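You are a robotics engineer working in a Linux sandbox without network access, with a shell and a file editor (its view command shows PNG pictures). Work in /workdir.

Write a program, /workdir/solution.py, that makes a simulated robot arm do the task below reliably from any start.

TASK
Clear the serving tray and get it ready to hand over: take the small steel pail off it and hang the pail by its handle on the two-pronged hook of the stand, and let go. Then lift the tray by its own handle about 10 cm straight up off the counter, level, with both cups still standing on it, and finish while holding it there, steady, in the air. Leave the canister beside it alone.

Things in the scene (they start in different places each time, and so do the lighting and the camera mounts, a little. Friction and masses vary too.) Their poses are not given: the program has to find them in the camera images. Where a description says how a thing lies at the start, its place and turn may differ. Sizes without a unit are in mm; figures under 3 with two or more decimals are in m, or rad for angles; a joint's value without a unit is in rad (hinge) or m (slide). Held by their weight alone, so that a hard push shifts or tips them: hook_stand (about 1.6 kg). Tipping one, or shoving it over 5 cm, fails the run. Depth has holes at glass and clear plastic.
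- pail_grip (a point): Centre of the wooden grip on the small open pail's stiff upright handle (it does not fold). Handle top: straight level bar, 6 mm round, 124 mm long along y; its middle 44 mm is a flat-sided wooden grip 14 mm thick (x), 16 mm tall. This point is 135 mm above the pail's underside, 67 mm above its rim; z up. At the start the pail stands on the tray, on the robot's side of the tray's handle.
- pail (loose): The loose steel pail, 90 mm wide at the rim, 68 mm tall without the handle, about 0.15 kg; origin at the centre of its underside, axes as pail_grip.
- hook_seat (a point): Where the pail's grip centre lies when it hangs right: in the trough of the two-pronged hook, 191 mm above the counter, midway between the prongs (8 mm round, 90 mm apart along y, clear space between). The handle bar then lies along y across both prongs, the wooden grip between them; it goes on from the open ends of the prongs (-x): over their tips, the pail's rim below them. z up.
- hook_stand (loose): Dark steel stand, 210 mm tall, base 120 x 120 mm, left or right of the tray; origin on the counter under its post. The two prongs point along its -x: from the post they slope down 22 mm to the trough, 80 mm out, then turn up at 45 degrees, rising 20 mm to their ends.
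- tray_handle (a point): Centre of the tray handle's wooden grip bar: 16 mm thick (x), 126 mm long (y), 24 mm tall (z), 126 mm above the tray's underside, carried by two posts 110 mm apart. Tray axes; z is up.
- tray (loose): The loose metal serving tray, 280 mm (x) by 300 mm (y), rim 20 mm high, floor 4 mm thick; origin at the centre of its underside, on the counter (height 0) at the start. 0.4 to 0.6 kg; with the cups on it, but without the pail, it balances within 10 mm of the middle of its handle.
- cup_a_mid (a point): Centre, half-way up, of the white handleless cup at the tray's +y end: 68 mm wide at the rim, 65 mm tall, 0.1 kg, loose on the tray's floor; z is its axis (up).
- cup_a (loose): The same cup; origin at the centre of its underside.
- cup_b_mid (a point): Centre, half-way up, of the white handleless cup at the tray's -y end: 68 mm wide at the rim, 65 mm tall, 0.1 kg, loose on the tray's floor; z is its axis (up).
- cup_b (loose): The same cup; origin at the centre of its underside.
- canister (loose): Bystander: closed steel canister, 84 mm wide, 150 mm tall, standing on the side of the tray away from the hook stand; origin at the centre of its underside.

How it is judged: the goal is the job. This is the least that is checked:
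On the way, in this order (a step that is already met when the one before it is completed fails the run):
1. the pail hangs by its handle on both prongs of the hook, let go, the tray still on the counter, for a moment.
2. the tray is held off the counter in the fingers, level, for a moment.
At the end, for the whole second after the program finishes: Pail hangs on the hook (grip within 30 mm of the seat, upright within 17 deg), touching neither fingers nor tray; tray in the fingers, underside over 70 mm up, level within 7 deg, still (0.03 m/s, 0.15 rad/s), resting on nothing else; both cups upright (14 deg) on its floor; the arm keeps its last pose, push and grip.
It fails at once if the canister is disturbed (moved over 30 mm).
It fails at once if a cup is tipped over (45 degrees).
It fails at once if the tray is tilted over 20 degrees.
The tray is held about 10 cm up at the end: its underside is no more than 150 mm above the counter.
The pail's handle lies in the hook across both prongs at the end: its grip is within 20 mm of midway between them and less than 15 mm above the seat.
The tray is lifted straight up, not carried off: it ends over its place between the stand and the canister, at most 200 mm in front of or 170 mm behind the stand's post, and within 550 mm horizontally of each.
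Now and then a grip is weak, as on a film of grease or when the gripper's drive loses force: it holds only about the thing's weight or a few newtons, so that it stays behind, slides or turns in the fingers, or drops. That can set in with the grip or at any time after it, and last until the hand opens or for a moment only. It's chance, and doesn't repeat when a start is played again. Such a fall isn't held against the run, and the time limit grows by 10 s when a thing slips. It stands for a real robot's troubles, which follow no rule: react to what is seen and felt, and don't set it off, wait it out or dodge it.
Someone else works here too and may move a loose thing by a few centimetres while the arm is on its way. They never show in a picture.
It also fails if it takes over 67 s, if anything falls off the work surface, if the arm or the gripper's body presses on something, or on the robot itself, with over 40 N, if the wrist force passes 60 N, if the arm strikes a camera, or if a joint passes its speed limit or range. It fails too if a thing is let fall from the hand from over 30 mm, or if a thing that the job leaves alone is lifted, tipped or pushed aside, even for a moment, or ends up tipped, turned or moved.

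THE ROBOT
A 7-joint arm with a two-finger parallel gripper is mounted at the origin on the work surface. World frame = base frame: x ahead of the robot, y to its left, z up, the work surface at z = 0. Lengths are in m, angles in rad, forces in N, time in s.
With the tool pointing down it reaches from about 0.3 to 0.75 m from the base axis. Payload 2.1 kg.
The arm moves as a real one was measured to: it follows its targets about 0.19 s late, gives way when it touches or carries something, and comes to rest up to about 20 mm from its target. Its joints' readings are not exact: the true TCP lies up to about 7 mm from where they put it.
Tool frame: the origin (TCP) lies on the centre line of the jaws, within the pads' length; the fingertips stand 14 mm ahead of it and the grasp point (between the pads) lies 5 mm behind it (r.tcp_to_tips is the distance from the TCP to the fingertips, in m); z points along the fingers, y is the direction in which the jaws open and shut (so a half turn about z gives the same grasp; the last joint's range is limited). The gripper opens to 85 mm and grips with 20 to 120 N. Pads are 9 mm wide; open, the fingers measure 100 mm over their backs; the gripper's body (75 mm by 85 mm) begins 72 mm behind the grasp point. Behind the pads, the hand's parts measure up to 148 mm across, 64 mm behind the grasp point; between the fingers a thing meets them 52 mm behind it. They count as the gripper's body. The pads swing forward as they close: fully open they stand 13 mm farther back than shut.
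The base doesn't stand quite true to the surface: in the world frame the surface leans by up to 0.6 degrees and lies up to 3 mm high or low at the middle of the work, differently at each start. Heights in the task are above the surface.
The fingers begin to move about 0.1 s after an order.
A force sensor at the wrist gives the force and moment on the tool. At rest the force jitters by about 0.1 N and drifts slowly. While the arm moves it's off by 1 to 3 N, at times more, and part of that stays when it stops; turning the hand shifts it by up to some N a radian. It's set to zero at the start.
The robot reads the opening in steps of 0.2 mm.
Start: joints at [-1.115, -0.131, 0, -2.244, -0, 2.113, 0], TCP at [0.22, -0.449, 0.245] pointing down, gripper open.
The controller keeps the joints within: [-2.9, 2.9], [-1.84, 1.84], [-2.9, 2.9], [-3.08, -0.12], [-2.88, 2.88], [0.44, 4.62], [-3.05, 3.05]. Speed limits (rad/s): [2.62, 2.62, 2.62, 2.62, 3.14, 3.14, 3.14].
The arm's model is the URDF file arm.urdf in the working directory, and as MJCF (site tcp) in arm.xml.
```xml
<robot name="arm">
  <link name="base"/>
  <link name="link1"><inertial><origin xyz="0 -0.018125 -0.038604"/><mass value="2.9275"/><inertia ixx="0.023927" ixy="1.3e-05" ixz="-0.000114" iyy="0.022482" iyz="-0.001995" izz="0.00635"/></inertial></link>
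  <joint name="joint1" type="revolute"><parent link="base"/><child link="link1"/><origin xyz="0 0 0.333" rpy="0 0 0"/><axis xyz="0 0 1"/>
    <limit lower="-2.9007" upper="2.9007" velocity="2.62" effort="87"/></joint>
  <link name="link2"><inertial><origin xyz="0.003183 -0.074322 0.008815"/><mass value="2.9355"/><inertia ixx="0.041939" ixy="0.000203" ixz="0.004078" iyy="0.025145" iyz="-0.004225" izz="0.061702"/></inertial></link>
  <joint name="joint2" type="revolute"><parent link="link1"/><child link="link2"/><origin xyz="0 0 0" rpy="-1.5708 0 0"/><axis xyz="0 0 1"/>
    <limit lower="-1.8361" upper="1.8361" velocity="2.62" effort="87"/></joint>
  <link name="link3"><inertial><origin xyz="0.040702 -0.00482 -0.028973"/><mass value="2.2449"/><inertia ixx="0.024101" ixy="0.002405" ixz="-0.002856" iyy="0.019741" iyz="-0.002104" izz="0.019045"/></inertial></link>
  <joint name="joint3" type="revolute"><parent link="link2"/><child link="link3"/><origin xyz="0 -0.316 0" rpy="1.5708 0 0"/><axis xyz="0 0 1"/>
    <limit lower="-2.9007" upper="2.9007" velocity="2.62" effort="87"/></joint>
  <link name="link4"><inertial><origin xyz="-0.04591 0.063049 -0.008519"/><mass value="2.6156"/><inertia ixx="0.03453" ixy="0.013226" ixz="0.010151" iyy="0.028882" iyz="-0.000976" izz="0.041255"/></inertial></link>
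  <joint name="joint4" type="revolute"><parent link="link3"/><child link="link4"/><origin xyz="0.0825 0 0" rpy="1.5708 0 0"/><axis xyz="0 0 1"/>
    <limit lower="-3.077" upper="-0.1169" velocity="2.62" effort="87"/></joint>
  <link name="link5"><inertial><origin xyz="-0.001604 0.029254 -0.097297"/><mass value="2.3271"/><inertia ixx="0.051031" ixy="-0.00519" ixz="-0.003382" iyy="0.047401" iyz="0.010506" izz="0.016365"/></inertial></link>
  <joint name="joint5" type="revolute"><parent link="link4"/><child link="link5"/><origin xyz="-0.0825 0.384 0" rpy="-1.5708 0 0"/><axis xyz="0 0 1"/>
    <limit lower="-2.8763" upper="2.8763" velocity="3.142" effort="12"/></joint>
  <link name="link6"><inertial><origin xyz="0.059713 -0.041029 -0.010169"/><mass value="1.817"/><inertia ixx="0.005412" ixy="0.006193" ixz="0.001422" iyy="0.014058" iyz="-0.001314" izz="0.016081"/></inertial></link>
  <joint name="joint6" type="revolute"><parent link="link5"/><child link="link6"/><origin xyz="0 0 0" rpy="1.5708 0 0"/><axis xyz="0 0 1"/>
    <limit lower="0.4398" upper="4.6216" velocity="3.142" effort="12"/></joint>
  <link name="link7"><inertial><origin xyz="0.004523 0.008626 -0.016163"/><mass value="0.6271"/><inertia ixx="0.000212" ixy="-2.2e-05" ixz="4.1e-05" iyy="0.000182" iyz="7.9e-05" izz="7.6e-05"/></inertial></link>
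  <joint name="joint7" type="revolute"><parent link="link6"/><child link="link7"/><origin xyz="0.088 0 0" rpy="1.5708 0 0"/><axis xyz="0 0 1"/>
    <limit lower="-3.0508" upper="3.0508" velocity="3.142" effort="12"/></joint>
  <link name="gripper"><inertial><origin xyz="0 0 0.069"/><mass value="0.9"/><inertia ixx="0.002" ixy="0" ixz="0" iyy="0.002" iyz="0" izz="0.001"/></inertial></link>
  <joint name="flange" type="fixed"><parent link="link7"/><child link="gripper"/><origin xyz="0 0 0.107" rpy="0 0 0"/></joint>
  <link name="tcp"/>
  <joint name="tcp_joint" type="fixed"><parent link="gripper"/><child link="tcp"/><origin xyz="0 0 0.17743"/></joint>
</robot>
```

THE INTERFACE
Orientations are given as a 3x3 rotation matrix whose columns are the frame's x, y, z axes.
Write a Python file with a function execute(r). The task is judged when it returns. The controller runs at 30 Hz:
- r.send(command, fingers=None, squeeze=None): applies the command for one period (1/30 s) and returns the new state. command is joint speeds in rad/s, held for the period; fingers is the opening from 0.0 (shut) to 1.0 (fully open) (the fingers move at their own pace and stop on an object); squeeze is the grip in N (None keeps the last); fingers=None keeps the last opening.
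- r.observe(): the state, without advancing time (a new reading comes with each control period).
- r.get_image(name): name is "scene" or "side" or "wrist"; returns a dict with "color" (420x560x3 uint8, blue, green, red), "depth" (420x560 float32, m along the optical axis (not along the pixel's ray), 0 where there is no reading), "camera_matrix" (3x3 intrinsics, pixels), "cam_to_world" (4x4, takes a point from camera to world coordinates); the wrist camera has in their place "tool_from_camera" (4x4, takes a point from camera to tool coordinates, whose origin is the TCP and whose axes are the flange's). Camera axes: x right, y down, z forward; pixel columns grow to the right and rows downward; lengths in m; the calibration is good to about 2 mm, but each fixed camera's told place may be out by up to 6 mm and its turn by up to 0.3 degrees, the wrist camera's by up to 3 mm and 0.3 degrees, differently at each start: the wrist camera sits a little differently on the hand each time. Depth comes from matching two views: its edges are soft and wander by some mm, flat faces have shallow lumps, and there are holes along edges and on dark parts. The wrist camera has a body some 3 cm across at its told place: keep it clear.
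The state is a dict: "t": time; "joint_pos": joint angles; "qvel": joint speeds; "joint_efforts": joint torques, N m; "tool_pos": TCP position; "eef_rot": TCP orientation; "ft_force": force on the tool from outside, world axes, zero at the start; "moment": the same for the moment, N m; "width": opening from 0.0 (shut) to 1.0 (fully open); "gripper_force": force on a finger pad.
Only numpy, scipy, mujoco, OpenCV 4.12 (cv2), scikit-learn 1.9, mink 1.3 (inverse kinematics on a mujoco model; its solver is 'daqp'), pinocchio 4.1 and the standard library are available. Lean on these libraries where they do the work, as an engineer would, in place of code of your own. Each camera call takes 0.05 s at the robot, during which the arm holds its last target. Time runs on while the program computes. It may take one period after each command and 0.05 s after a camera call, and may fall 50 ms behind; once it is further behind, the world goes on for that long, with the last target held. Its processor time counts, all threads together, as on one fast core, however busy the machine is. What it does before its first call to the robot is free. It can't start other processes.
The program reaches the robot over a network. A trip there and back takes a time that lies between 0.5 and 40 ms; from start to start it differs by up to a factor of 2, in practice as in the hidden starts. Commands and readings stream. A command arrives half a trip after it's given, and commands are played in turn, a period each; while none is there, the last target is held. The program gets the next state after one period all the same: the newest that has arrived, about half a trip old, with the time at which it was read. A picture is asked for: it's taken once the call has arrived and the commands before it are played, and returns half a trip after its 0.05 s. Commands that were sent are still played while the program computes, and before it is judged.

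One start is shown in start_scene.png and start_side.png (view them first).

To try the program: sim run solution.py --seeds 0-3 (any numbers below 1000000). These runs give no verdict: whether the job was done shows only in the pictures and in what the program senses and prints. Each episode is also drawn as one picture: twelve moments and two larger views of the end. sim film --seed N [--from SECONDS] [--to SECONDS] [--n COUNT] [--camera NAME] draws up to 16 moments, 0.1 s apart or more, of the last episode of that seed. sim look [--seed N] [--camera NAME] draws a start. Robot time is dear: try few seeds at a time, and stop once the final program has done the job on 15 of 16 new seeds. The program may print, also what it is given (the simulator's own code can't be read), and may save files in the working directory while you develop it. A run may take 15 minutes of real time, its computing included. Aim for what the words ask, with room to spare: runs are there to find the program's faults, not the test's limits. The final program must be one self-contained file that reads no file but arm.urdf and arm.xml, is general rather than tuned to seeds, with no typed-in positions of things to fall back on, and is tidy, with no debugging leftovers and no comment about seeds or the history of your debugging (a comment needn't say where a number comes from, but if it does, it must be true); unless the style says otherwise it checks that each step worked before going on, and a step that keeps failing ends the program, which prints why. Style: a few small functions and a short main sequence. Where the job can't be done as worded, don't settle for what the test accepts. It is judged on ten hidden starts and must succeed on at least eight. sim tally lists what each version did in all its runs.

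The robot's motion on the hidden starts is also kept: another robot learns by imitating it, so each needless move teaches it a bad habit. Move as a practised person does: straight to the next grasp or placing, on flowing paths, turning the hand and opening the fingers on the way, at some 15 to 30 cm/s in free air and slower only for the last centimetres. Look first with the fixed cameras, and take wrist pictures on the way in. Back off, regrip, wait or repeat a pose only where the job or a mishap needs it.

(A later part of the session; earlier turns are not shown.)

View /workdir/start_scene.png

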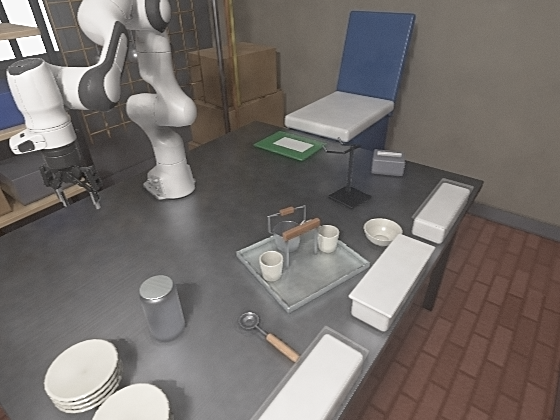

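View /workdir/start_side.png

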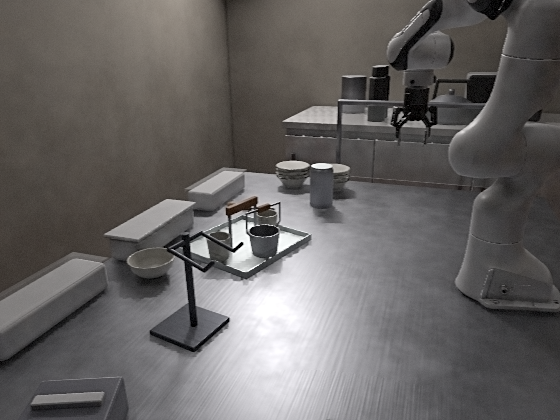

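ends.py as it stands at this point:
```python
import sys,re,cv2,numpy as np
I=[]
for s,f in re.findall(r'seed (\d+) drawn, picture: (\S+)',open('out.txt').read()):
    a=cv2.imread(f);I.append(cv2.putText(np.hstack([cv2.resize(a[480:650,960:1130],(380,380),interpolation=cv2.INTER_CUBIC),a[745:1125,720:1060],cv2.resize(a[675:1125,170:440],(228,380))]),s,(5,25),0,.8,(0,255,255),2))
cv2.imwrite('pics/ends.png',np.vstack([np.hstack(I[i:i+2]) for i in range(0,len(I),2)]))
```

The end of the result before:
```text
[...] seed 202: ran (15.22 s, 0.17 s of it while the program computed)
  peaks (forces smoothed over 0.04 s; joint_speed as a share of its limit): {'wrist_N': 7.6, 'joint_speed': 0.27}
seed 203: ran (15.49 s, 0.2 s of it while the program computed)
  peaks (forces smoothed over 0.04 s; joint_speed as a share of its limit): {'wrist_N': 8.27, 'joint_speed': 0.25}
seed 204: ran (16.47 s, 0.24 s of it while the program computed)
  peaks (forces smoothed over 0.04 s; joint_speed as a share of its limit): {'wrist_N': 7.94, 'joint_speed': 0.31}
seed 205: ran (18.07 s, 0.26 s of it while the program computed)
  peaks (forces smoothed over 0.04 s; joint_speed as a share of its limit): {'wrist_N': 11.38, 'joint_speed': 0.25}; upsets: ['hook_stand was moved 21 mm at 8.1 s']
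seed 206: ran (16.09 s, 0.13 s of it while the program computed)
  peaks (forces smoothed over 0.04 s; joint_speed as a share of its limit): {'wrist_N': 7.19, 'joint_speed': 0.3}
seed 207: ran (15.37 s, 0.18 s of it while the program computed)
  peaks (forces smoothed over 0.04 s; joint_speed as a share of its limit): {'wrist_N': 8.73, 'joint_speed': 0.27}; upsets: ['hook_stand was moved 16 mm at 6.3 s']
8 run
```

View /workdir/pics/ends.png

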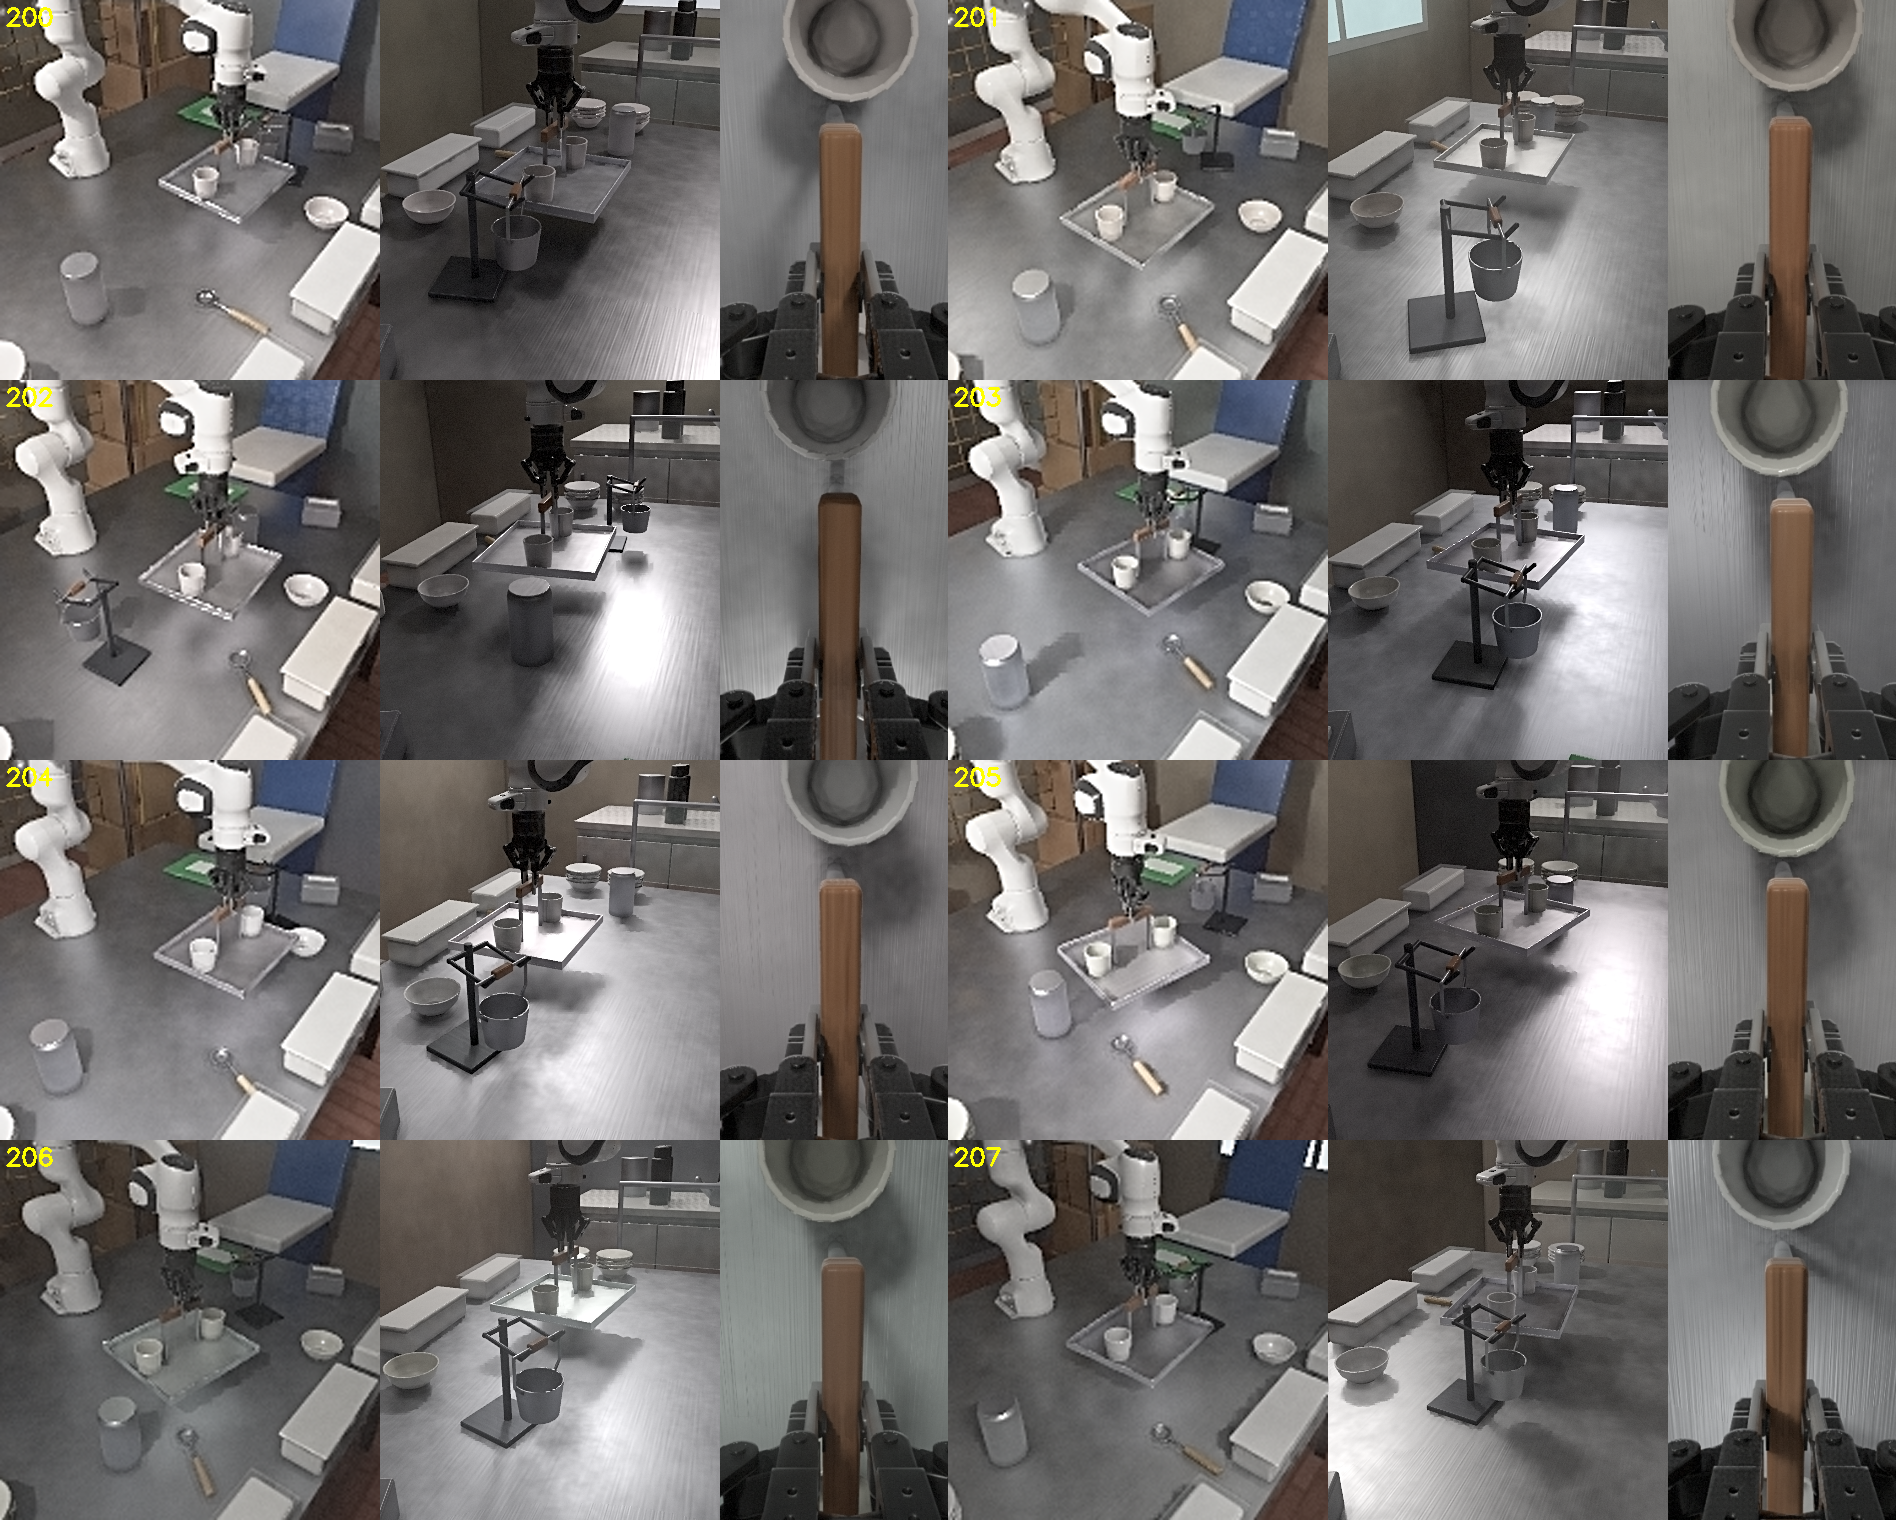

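```bash
cd /workdir; sim run solution.py --seeds 208-215 > out.txt; grep -v drawn out.txt; python3 ends.py; f=$(sim film --seed 205 --from 7.7 --to 11.4 --n 16 --camera wrist | awk '{print $2}'); cp $f pics/z.png; sim tally | tail -12
```

View /workdir/pics/ends.png

View /workdir/pics/z.png

```text
seed 208: ran (15.37 s, 0.2 s of it while the program computed)
  peaks (forces smoothed over 0.04 s; joint_speed as a share of its limit): {'wrist_N': 9.17, 'joint_speed': 0.24}
seed 209: ran (16.62 s, 0.24 s of it while the program computed)
  peaks (forces smoothed over 0.04 s; joint_speed as a share of its limit): {'wrist_N': 8.52, 'joint_speed': 0.32}
seed 210: ran (17.52 s, 0.22 s of it while the program computed)
  peaks (forces smoothed over 0.04 s; joint_speed as a share of its limit): {'wrist_N': 7.7, 'joint_speed': 0.28}; upsets: ['hook_stand was moved 23 mm at 7.9 s']
seed 211: ran (16.46 s, 0.28 s of it while the program computed)
  peaks (forces smoothed over 0.04 s; joint_speed as a share of its limit): {'wrist_N': 9.72, 'joint_speed': 0.27}; upsets: ['hook_stand was moved 22 mm at 8.1 s']
seed 212: ran (15.86 s, 0.21 s of it while the program computed)
  peaks (forces smoothed over 0.04 s; joint_speed as a share of its limit): {'wrist_N': 8.04, 'joint_speed': 0.31}
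seed 213: ran (16.06 s, 0.26 s of it while the program computed)
  peaks (forces smoothed over 0.04 s; joint_speed as a share of its limit): {'wrist_N': 8.3, 'joint_speed': 0.23}
seed 214: ran (17.02 s, 0.17 s of it while the program computed)
  peaks (forces smoothed over 0.04 s; joint_speed as a share of its limit): {'wrist_N': 12.14, 'joint_speed': 0.3}; upsets: ['hook_stand was moved 24 mm at 6.4 s']
seed 215: ran (15.57 s, 0.13 s of it while the program computed)
  peaks (forces smoothed over 0.04 s; joint_speed as a share of its limit): {'wrist_N': 8.79, 'joint_speed': 0.27}; upsets: ['hook_stand was moved 25 mm at 6.3 s']
8 run
version 1, cap.py: 8 runs, on seeds 0-7; peak wrist force 0 N, highest fall 0 mm, largest shift of a thing to be left alone 0 mm
version 2, exp1.py: 1 runs, on seeds 3; peak wrist force 1 N, highest fall 0 mm, largest shift of a thing to be left alone 0 mm
version 3, dev.py: 1 runs, on seeds 3; peak wrist force 10 N, highest fall 1 mm, largest shift of a thing to be left alone 0 mm
version 4, dev.py: 8 runs, on seeds 0-7; peak wrist force 9 N, highest fall 2 mm, largest shift of a thing to be left alone 2 mm
version 5, dev.py: 9 runs, on seeds 2-10; peak wrist force 10 N, highest fall 0 mm, largest shift of a thing to be left alone 1 mm
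version 6, devf.py: 8 runs, on seeds 0-7; peak wrist force 12 N, highest fall 64 mm, largest shift of a thing to be left alone 7 mm
version 7, devf.py: 5 runs, on seeds 1,3-5,9; peak wrist force 16 N, highest fall 60 mm, largest shift of a thing to be left alone 0 mm
version 8, devf.py: 2 runs, on seeds 1,5; peak wrist force 19 N, highest fall 13 mm, largest shift of a thing to be left alone 5 mm
version 9, solution.py: 8 runs, on seeds 100-107; peak wrist force 10 N, highest fall 0 mm, largest shift of a thing to be left alone 15 mm
version 10, solution.py as it stands: 16 runs, on seeds 200-215; peak wrist force 12 N, highest fall 0 mm, largest shift of a thing to be left alone 2 mm
```

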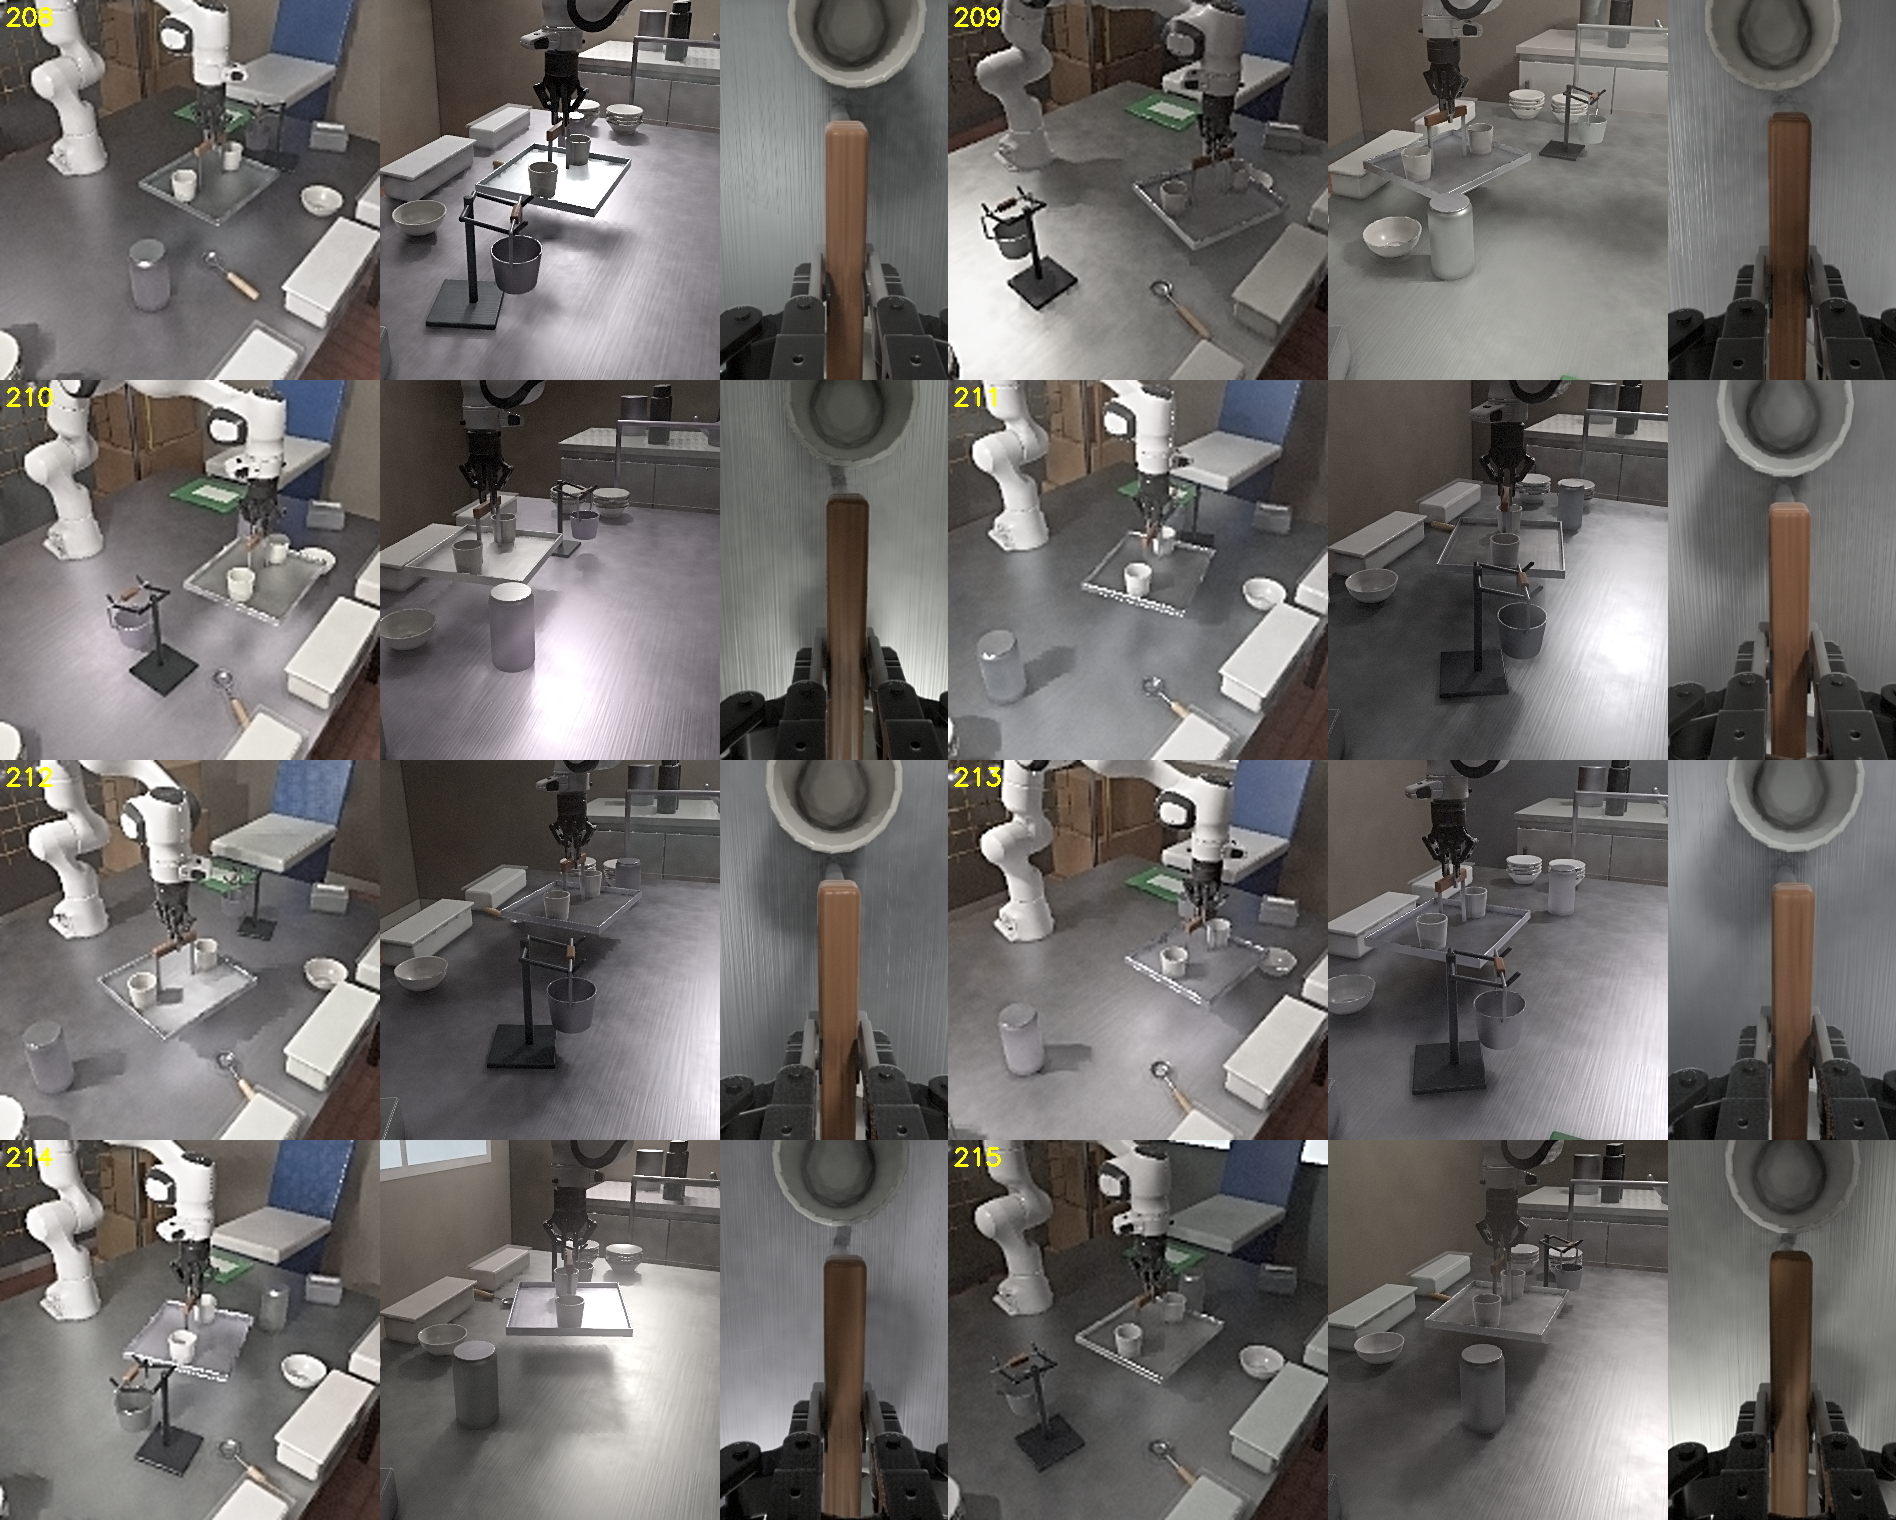

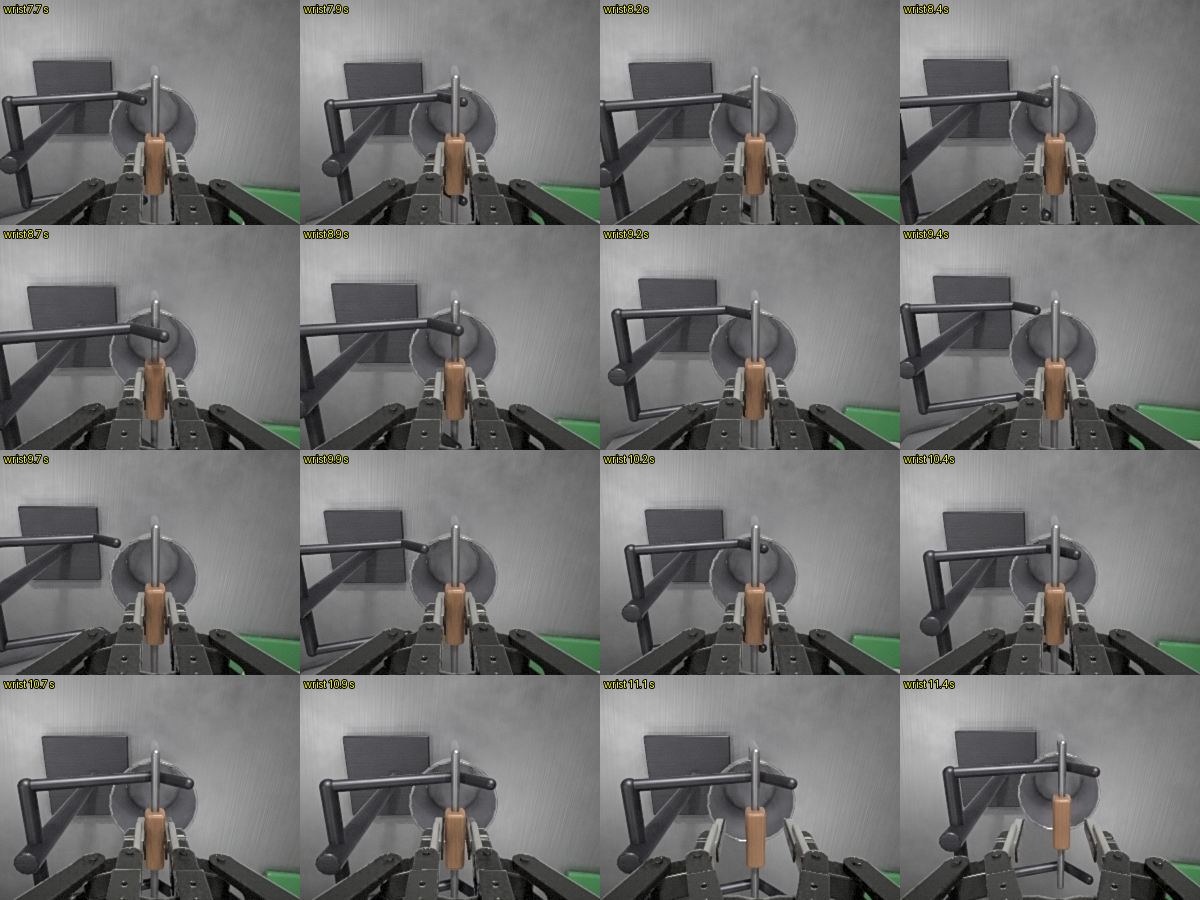

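```bash
cd /workdir; g(){ f=$(sim film --seed $1 --from $2 --to $3 --n 16 --camera $4 | awk '{print $2}'); cp $f pics/$5.png; }; g 105 8.0 10.2 side a; g 102 6.1 8.6 wrist b; g 214 6.1 9.6 wrist c
for s in 100 101 102 103 104 105 106 107; do echo "seed $s drawn, picture: pics/film_50_$s.png"; done > out.txt; python3 ends.py
python3 -c "
import cv2,numpy as np
cv2.imwrite('pics/z.png',np.vstack([cv2.imread('pics/b.png'),cv2.imread('pics/c.png')]))
a=cv2.imread('pics/a.png');cv2.imwrite('pics/a.png',np.vstack([np.hstack([cv2.resize(a[225*j+85:225*j+225,300*i+40:300*i+200],None,fx=2.6,fy=2.6,interpolation=2) for i in range(4)]) for j in range(4)]))"; grep -niE "seed|debug|pickle|open\(" solution.py; wc -l solution.py
```

View /workdir/pics/a.png

View /workdir/pics/z.png

View /workdir/pics/ends.png

```text
591 solution.py
```

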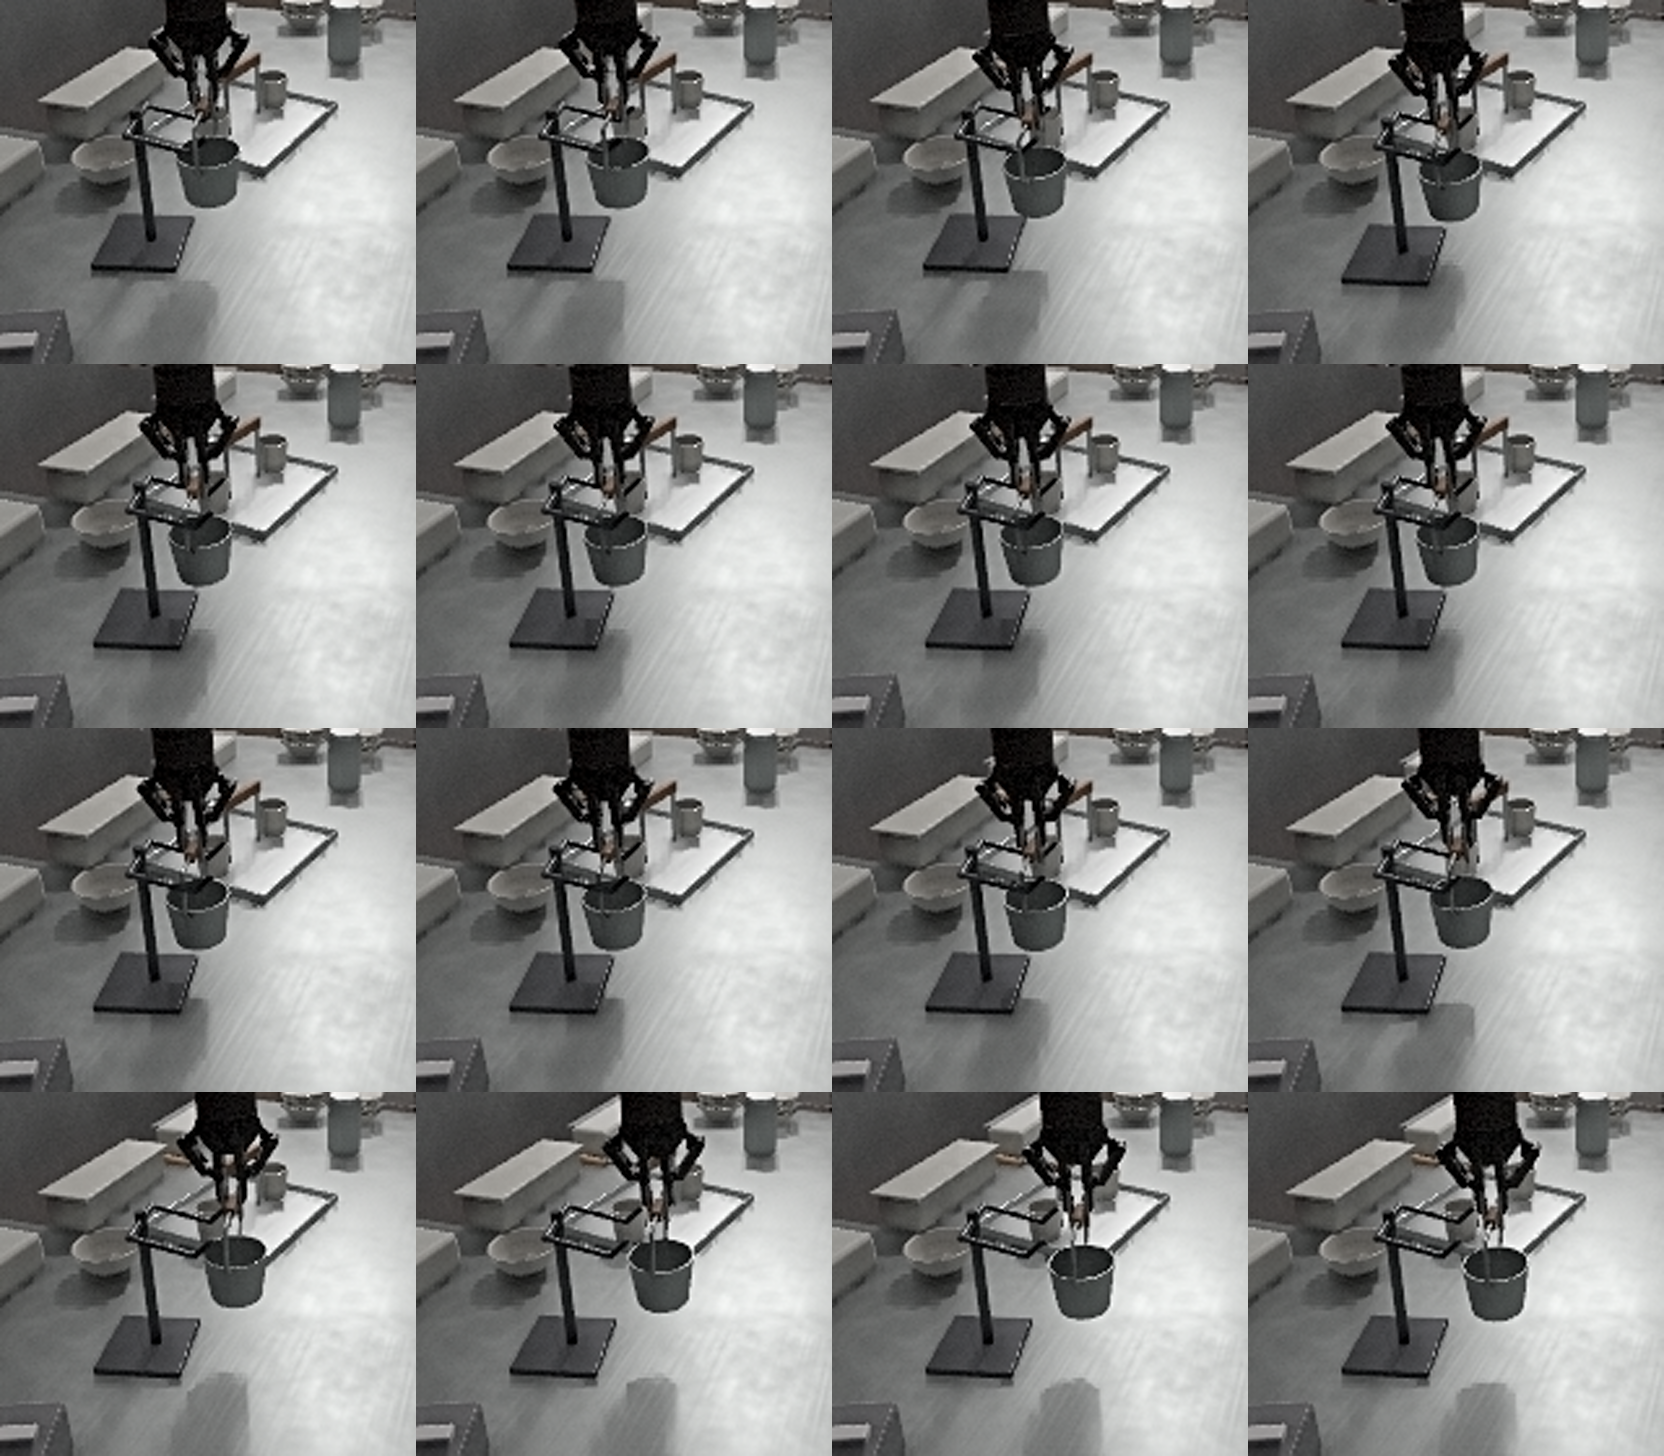

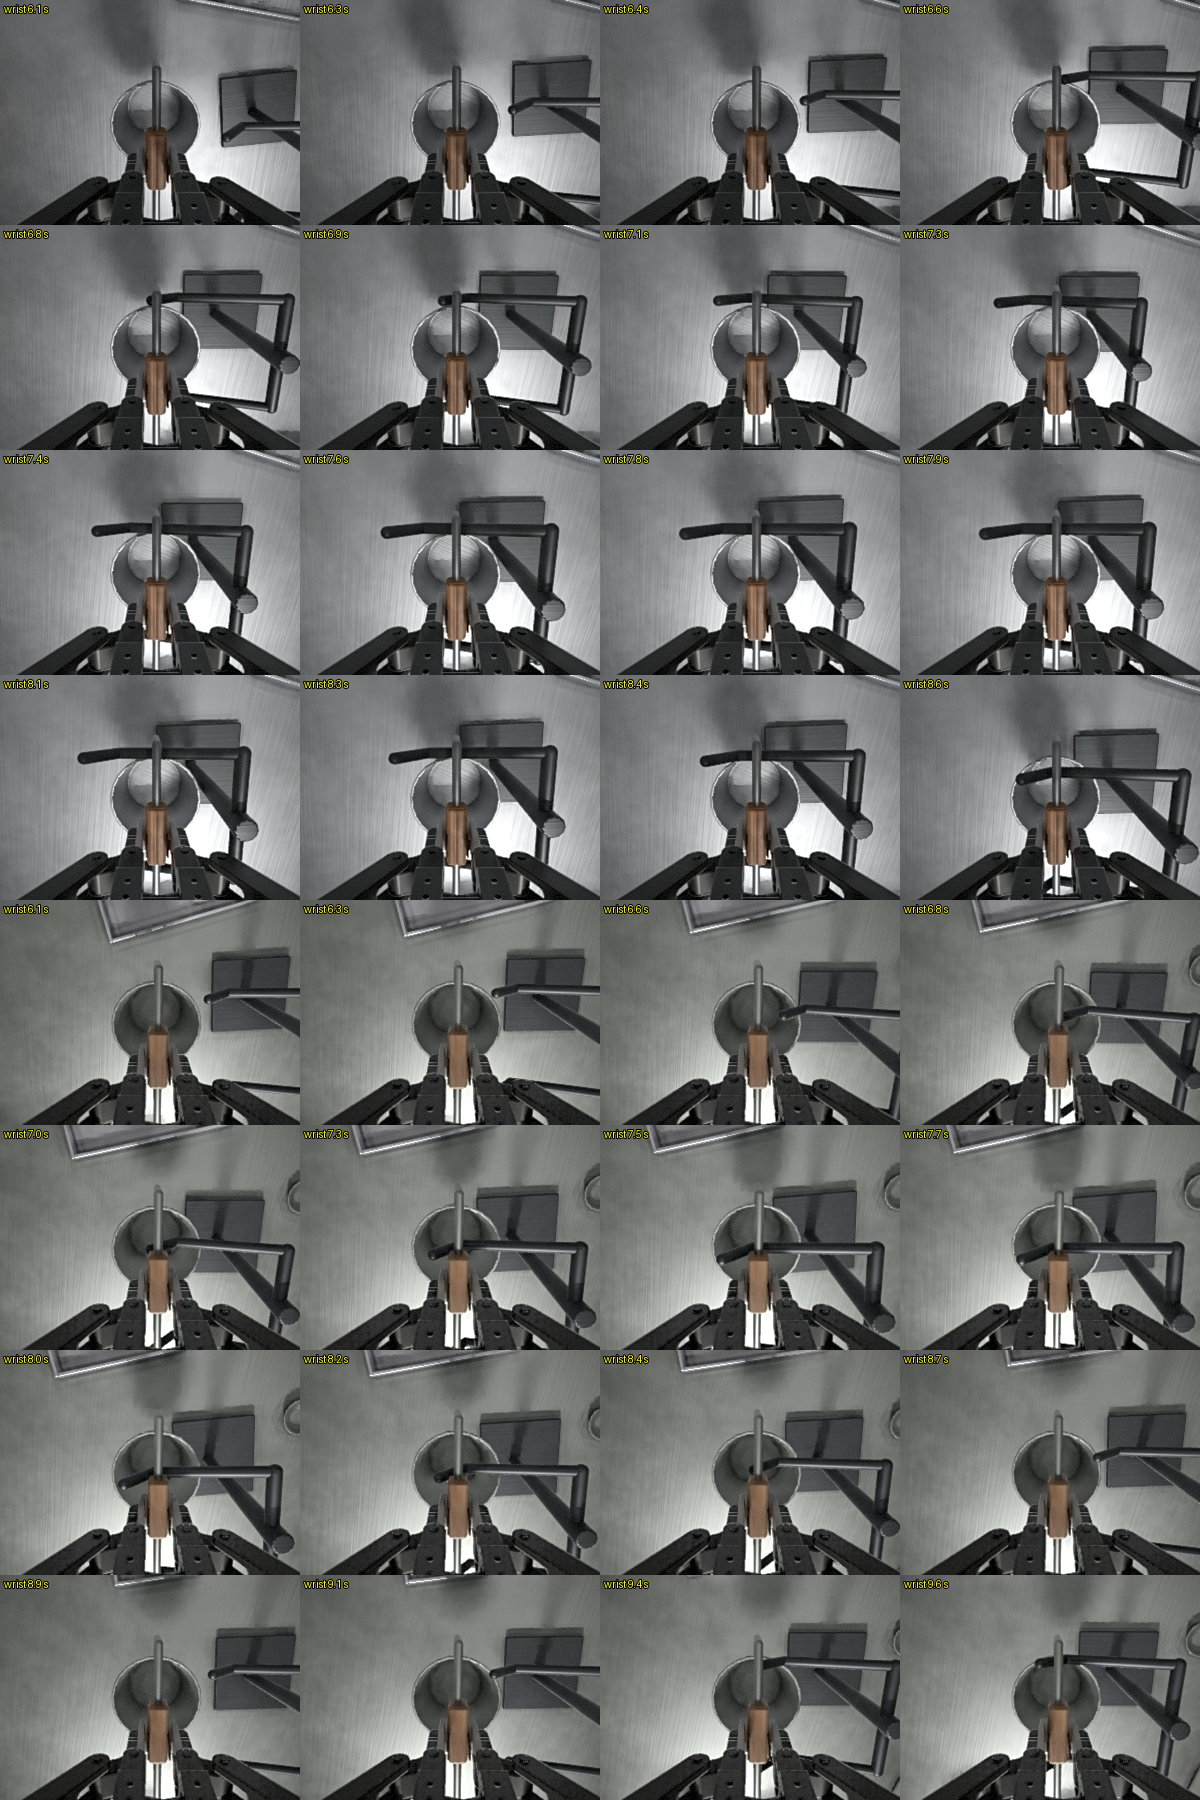

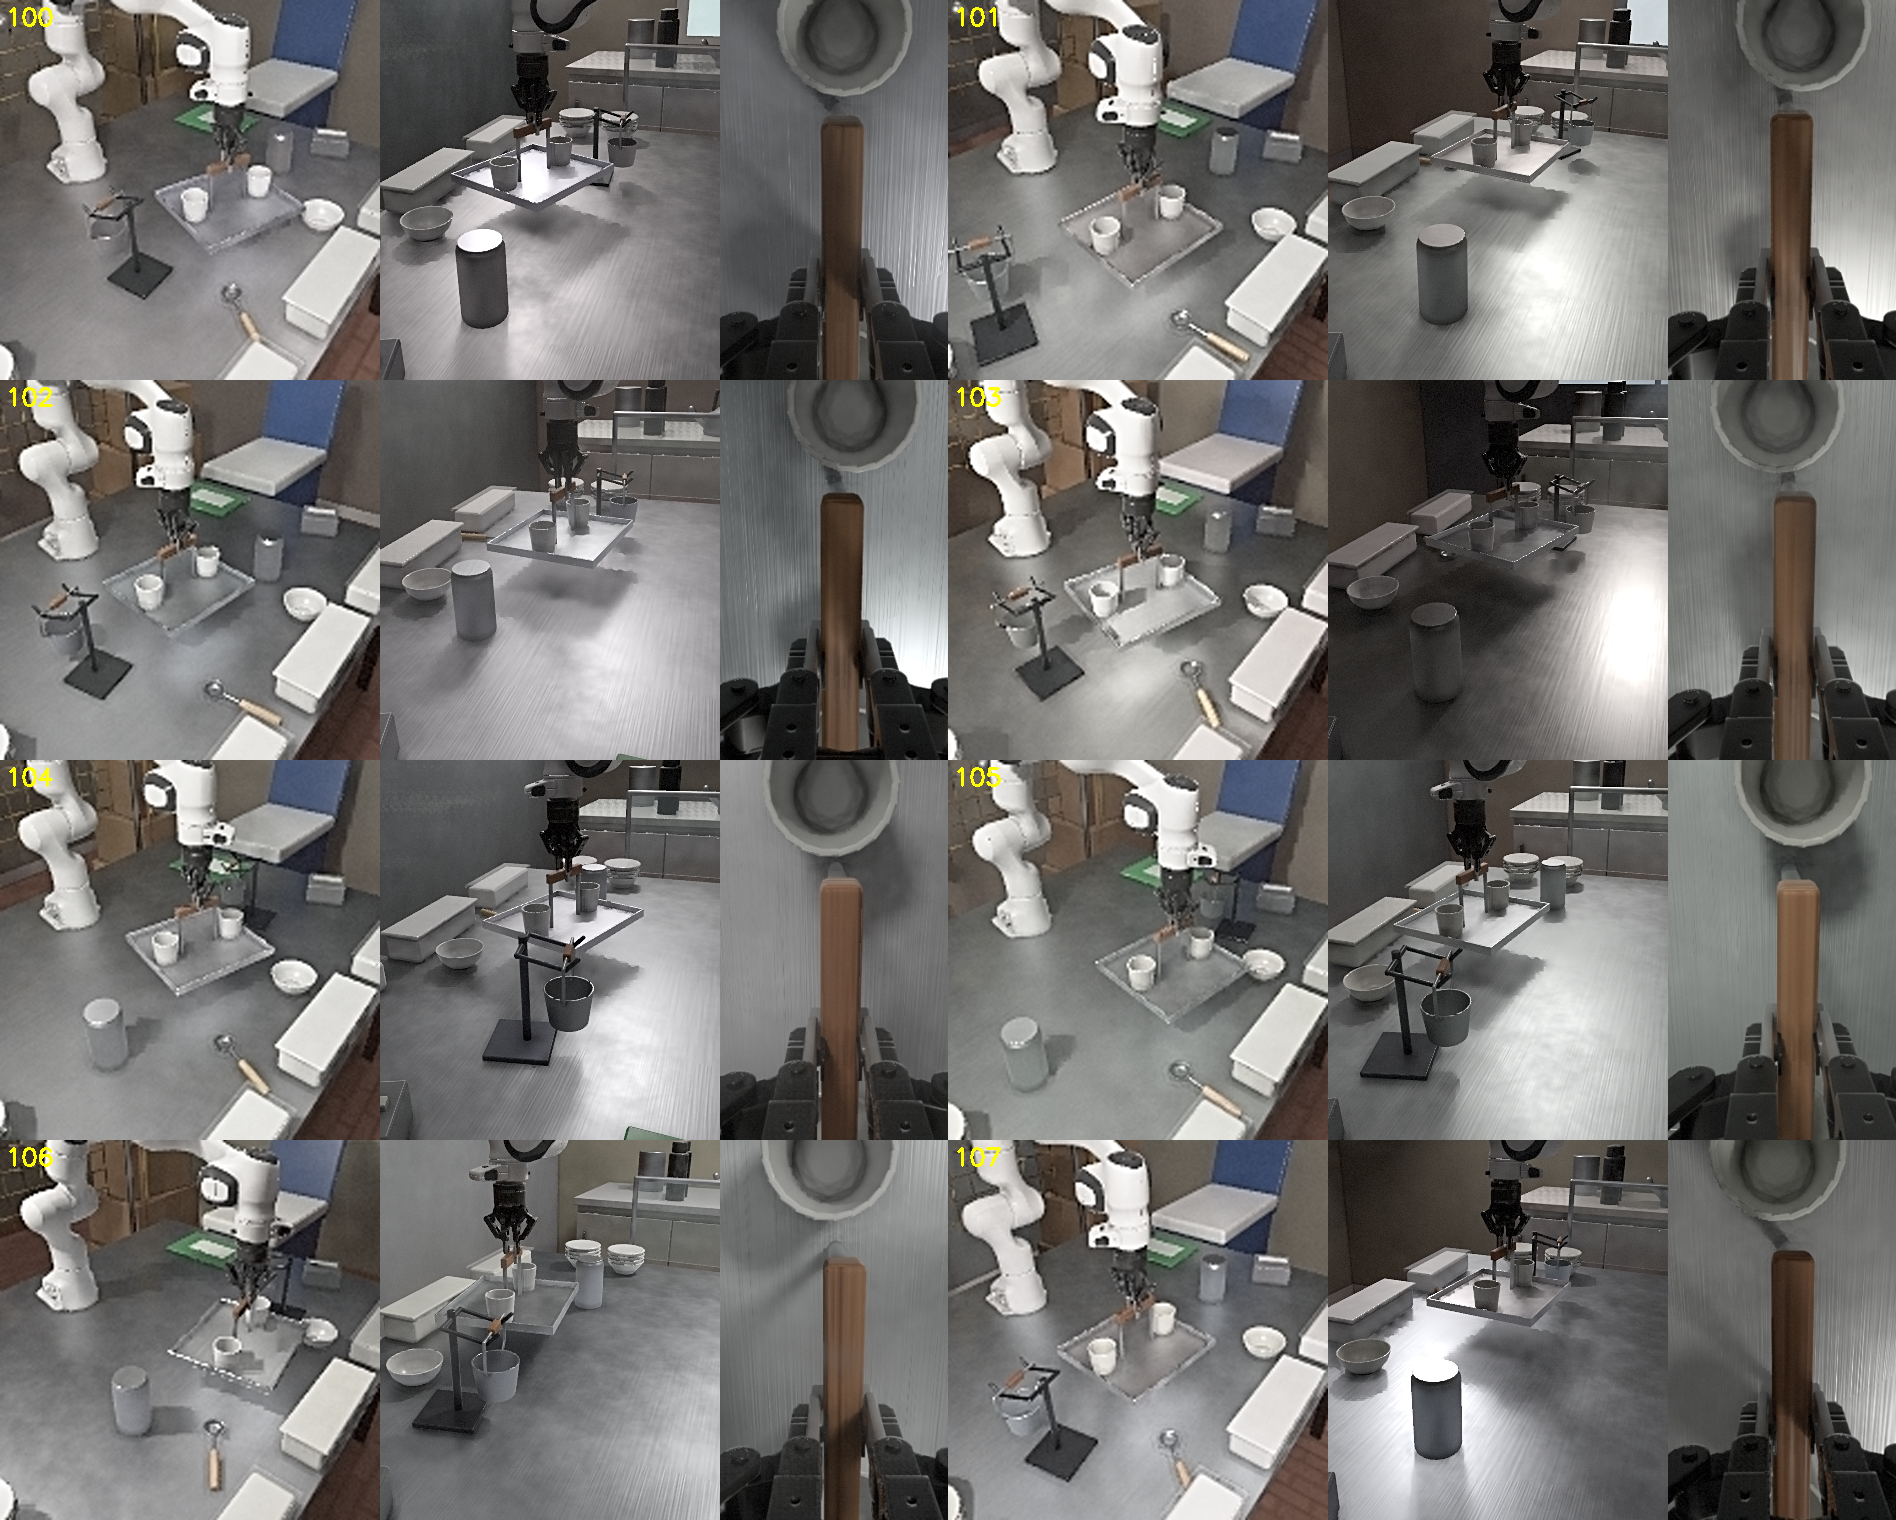

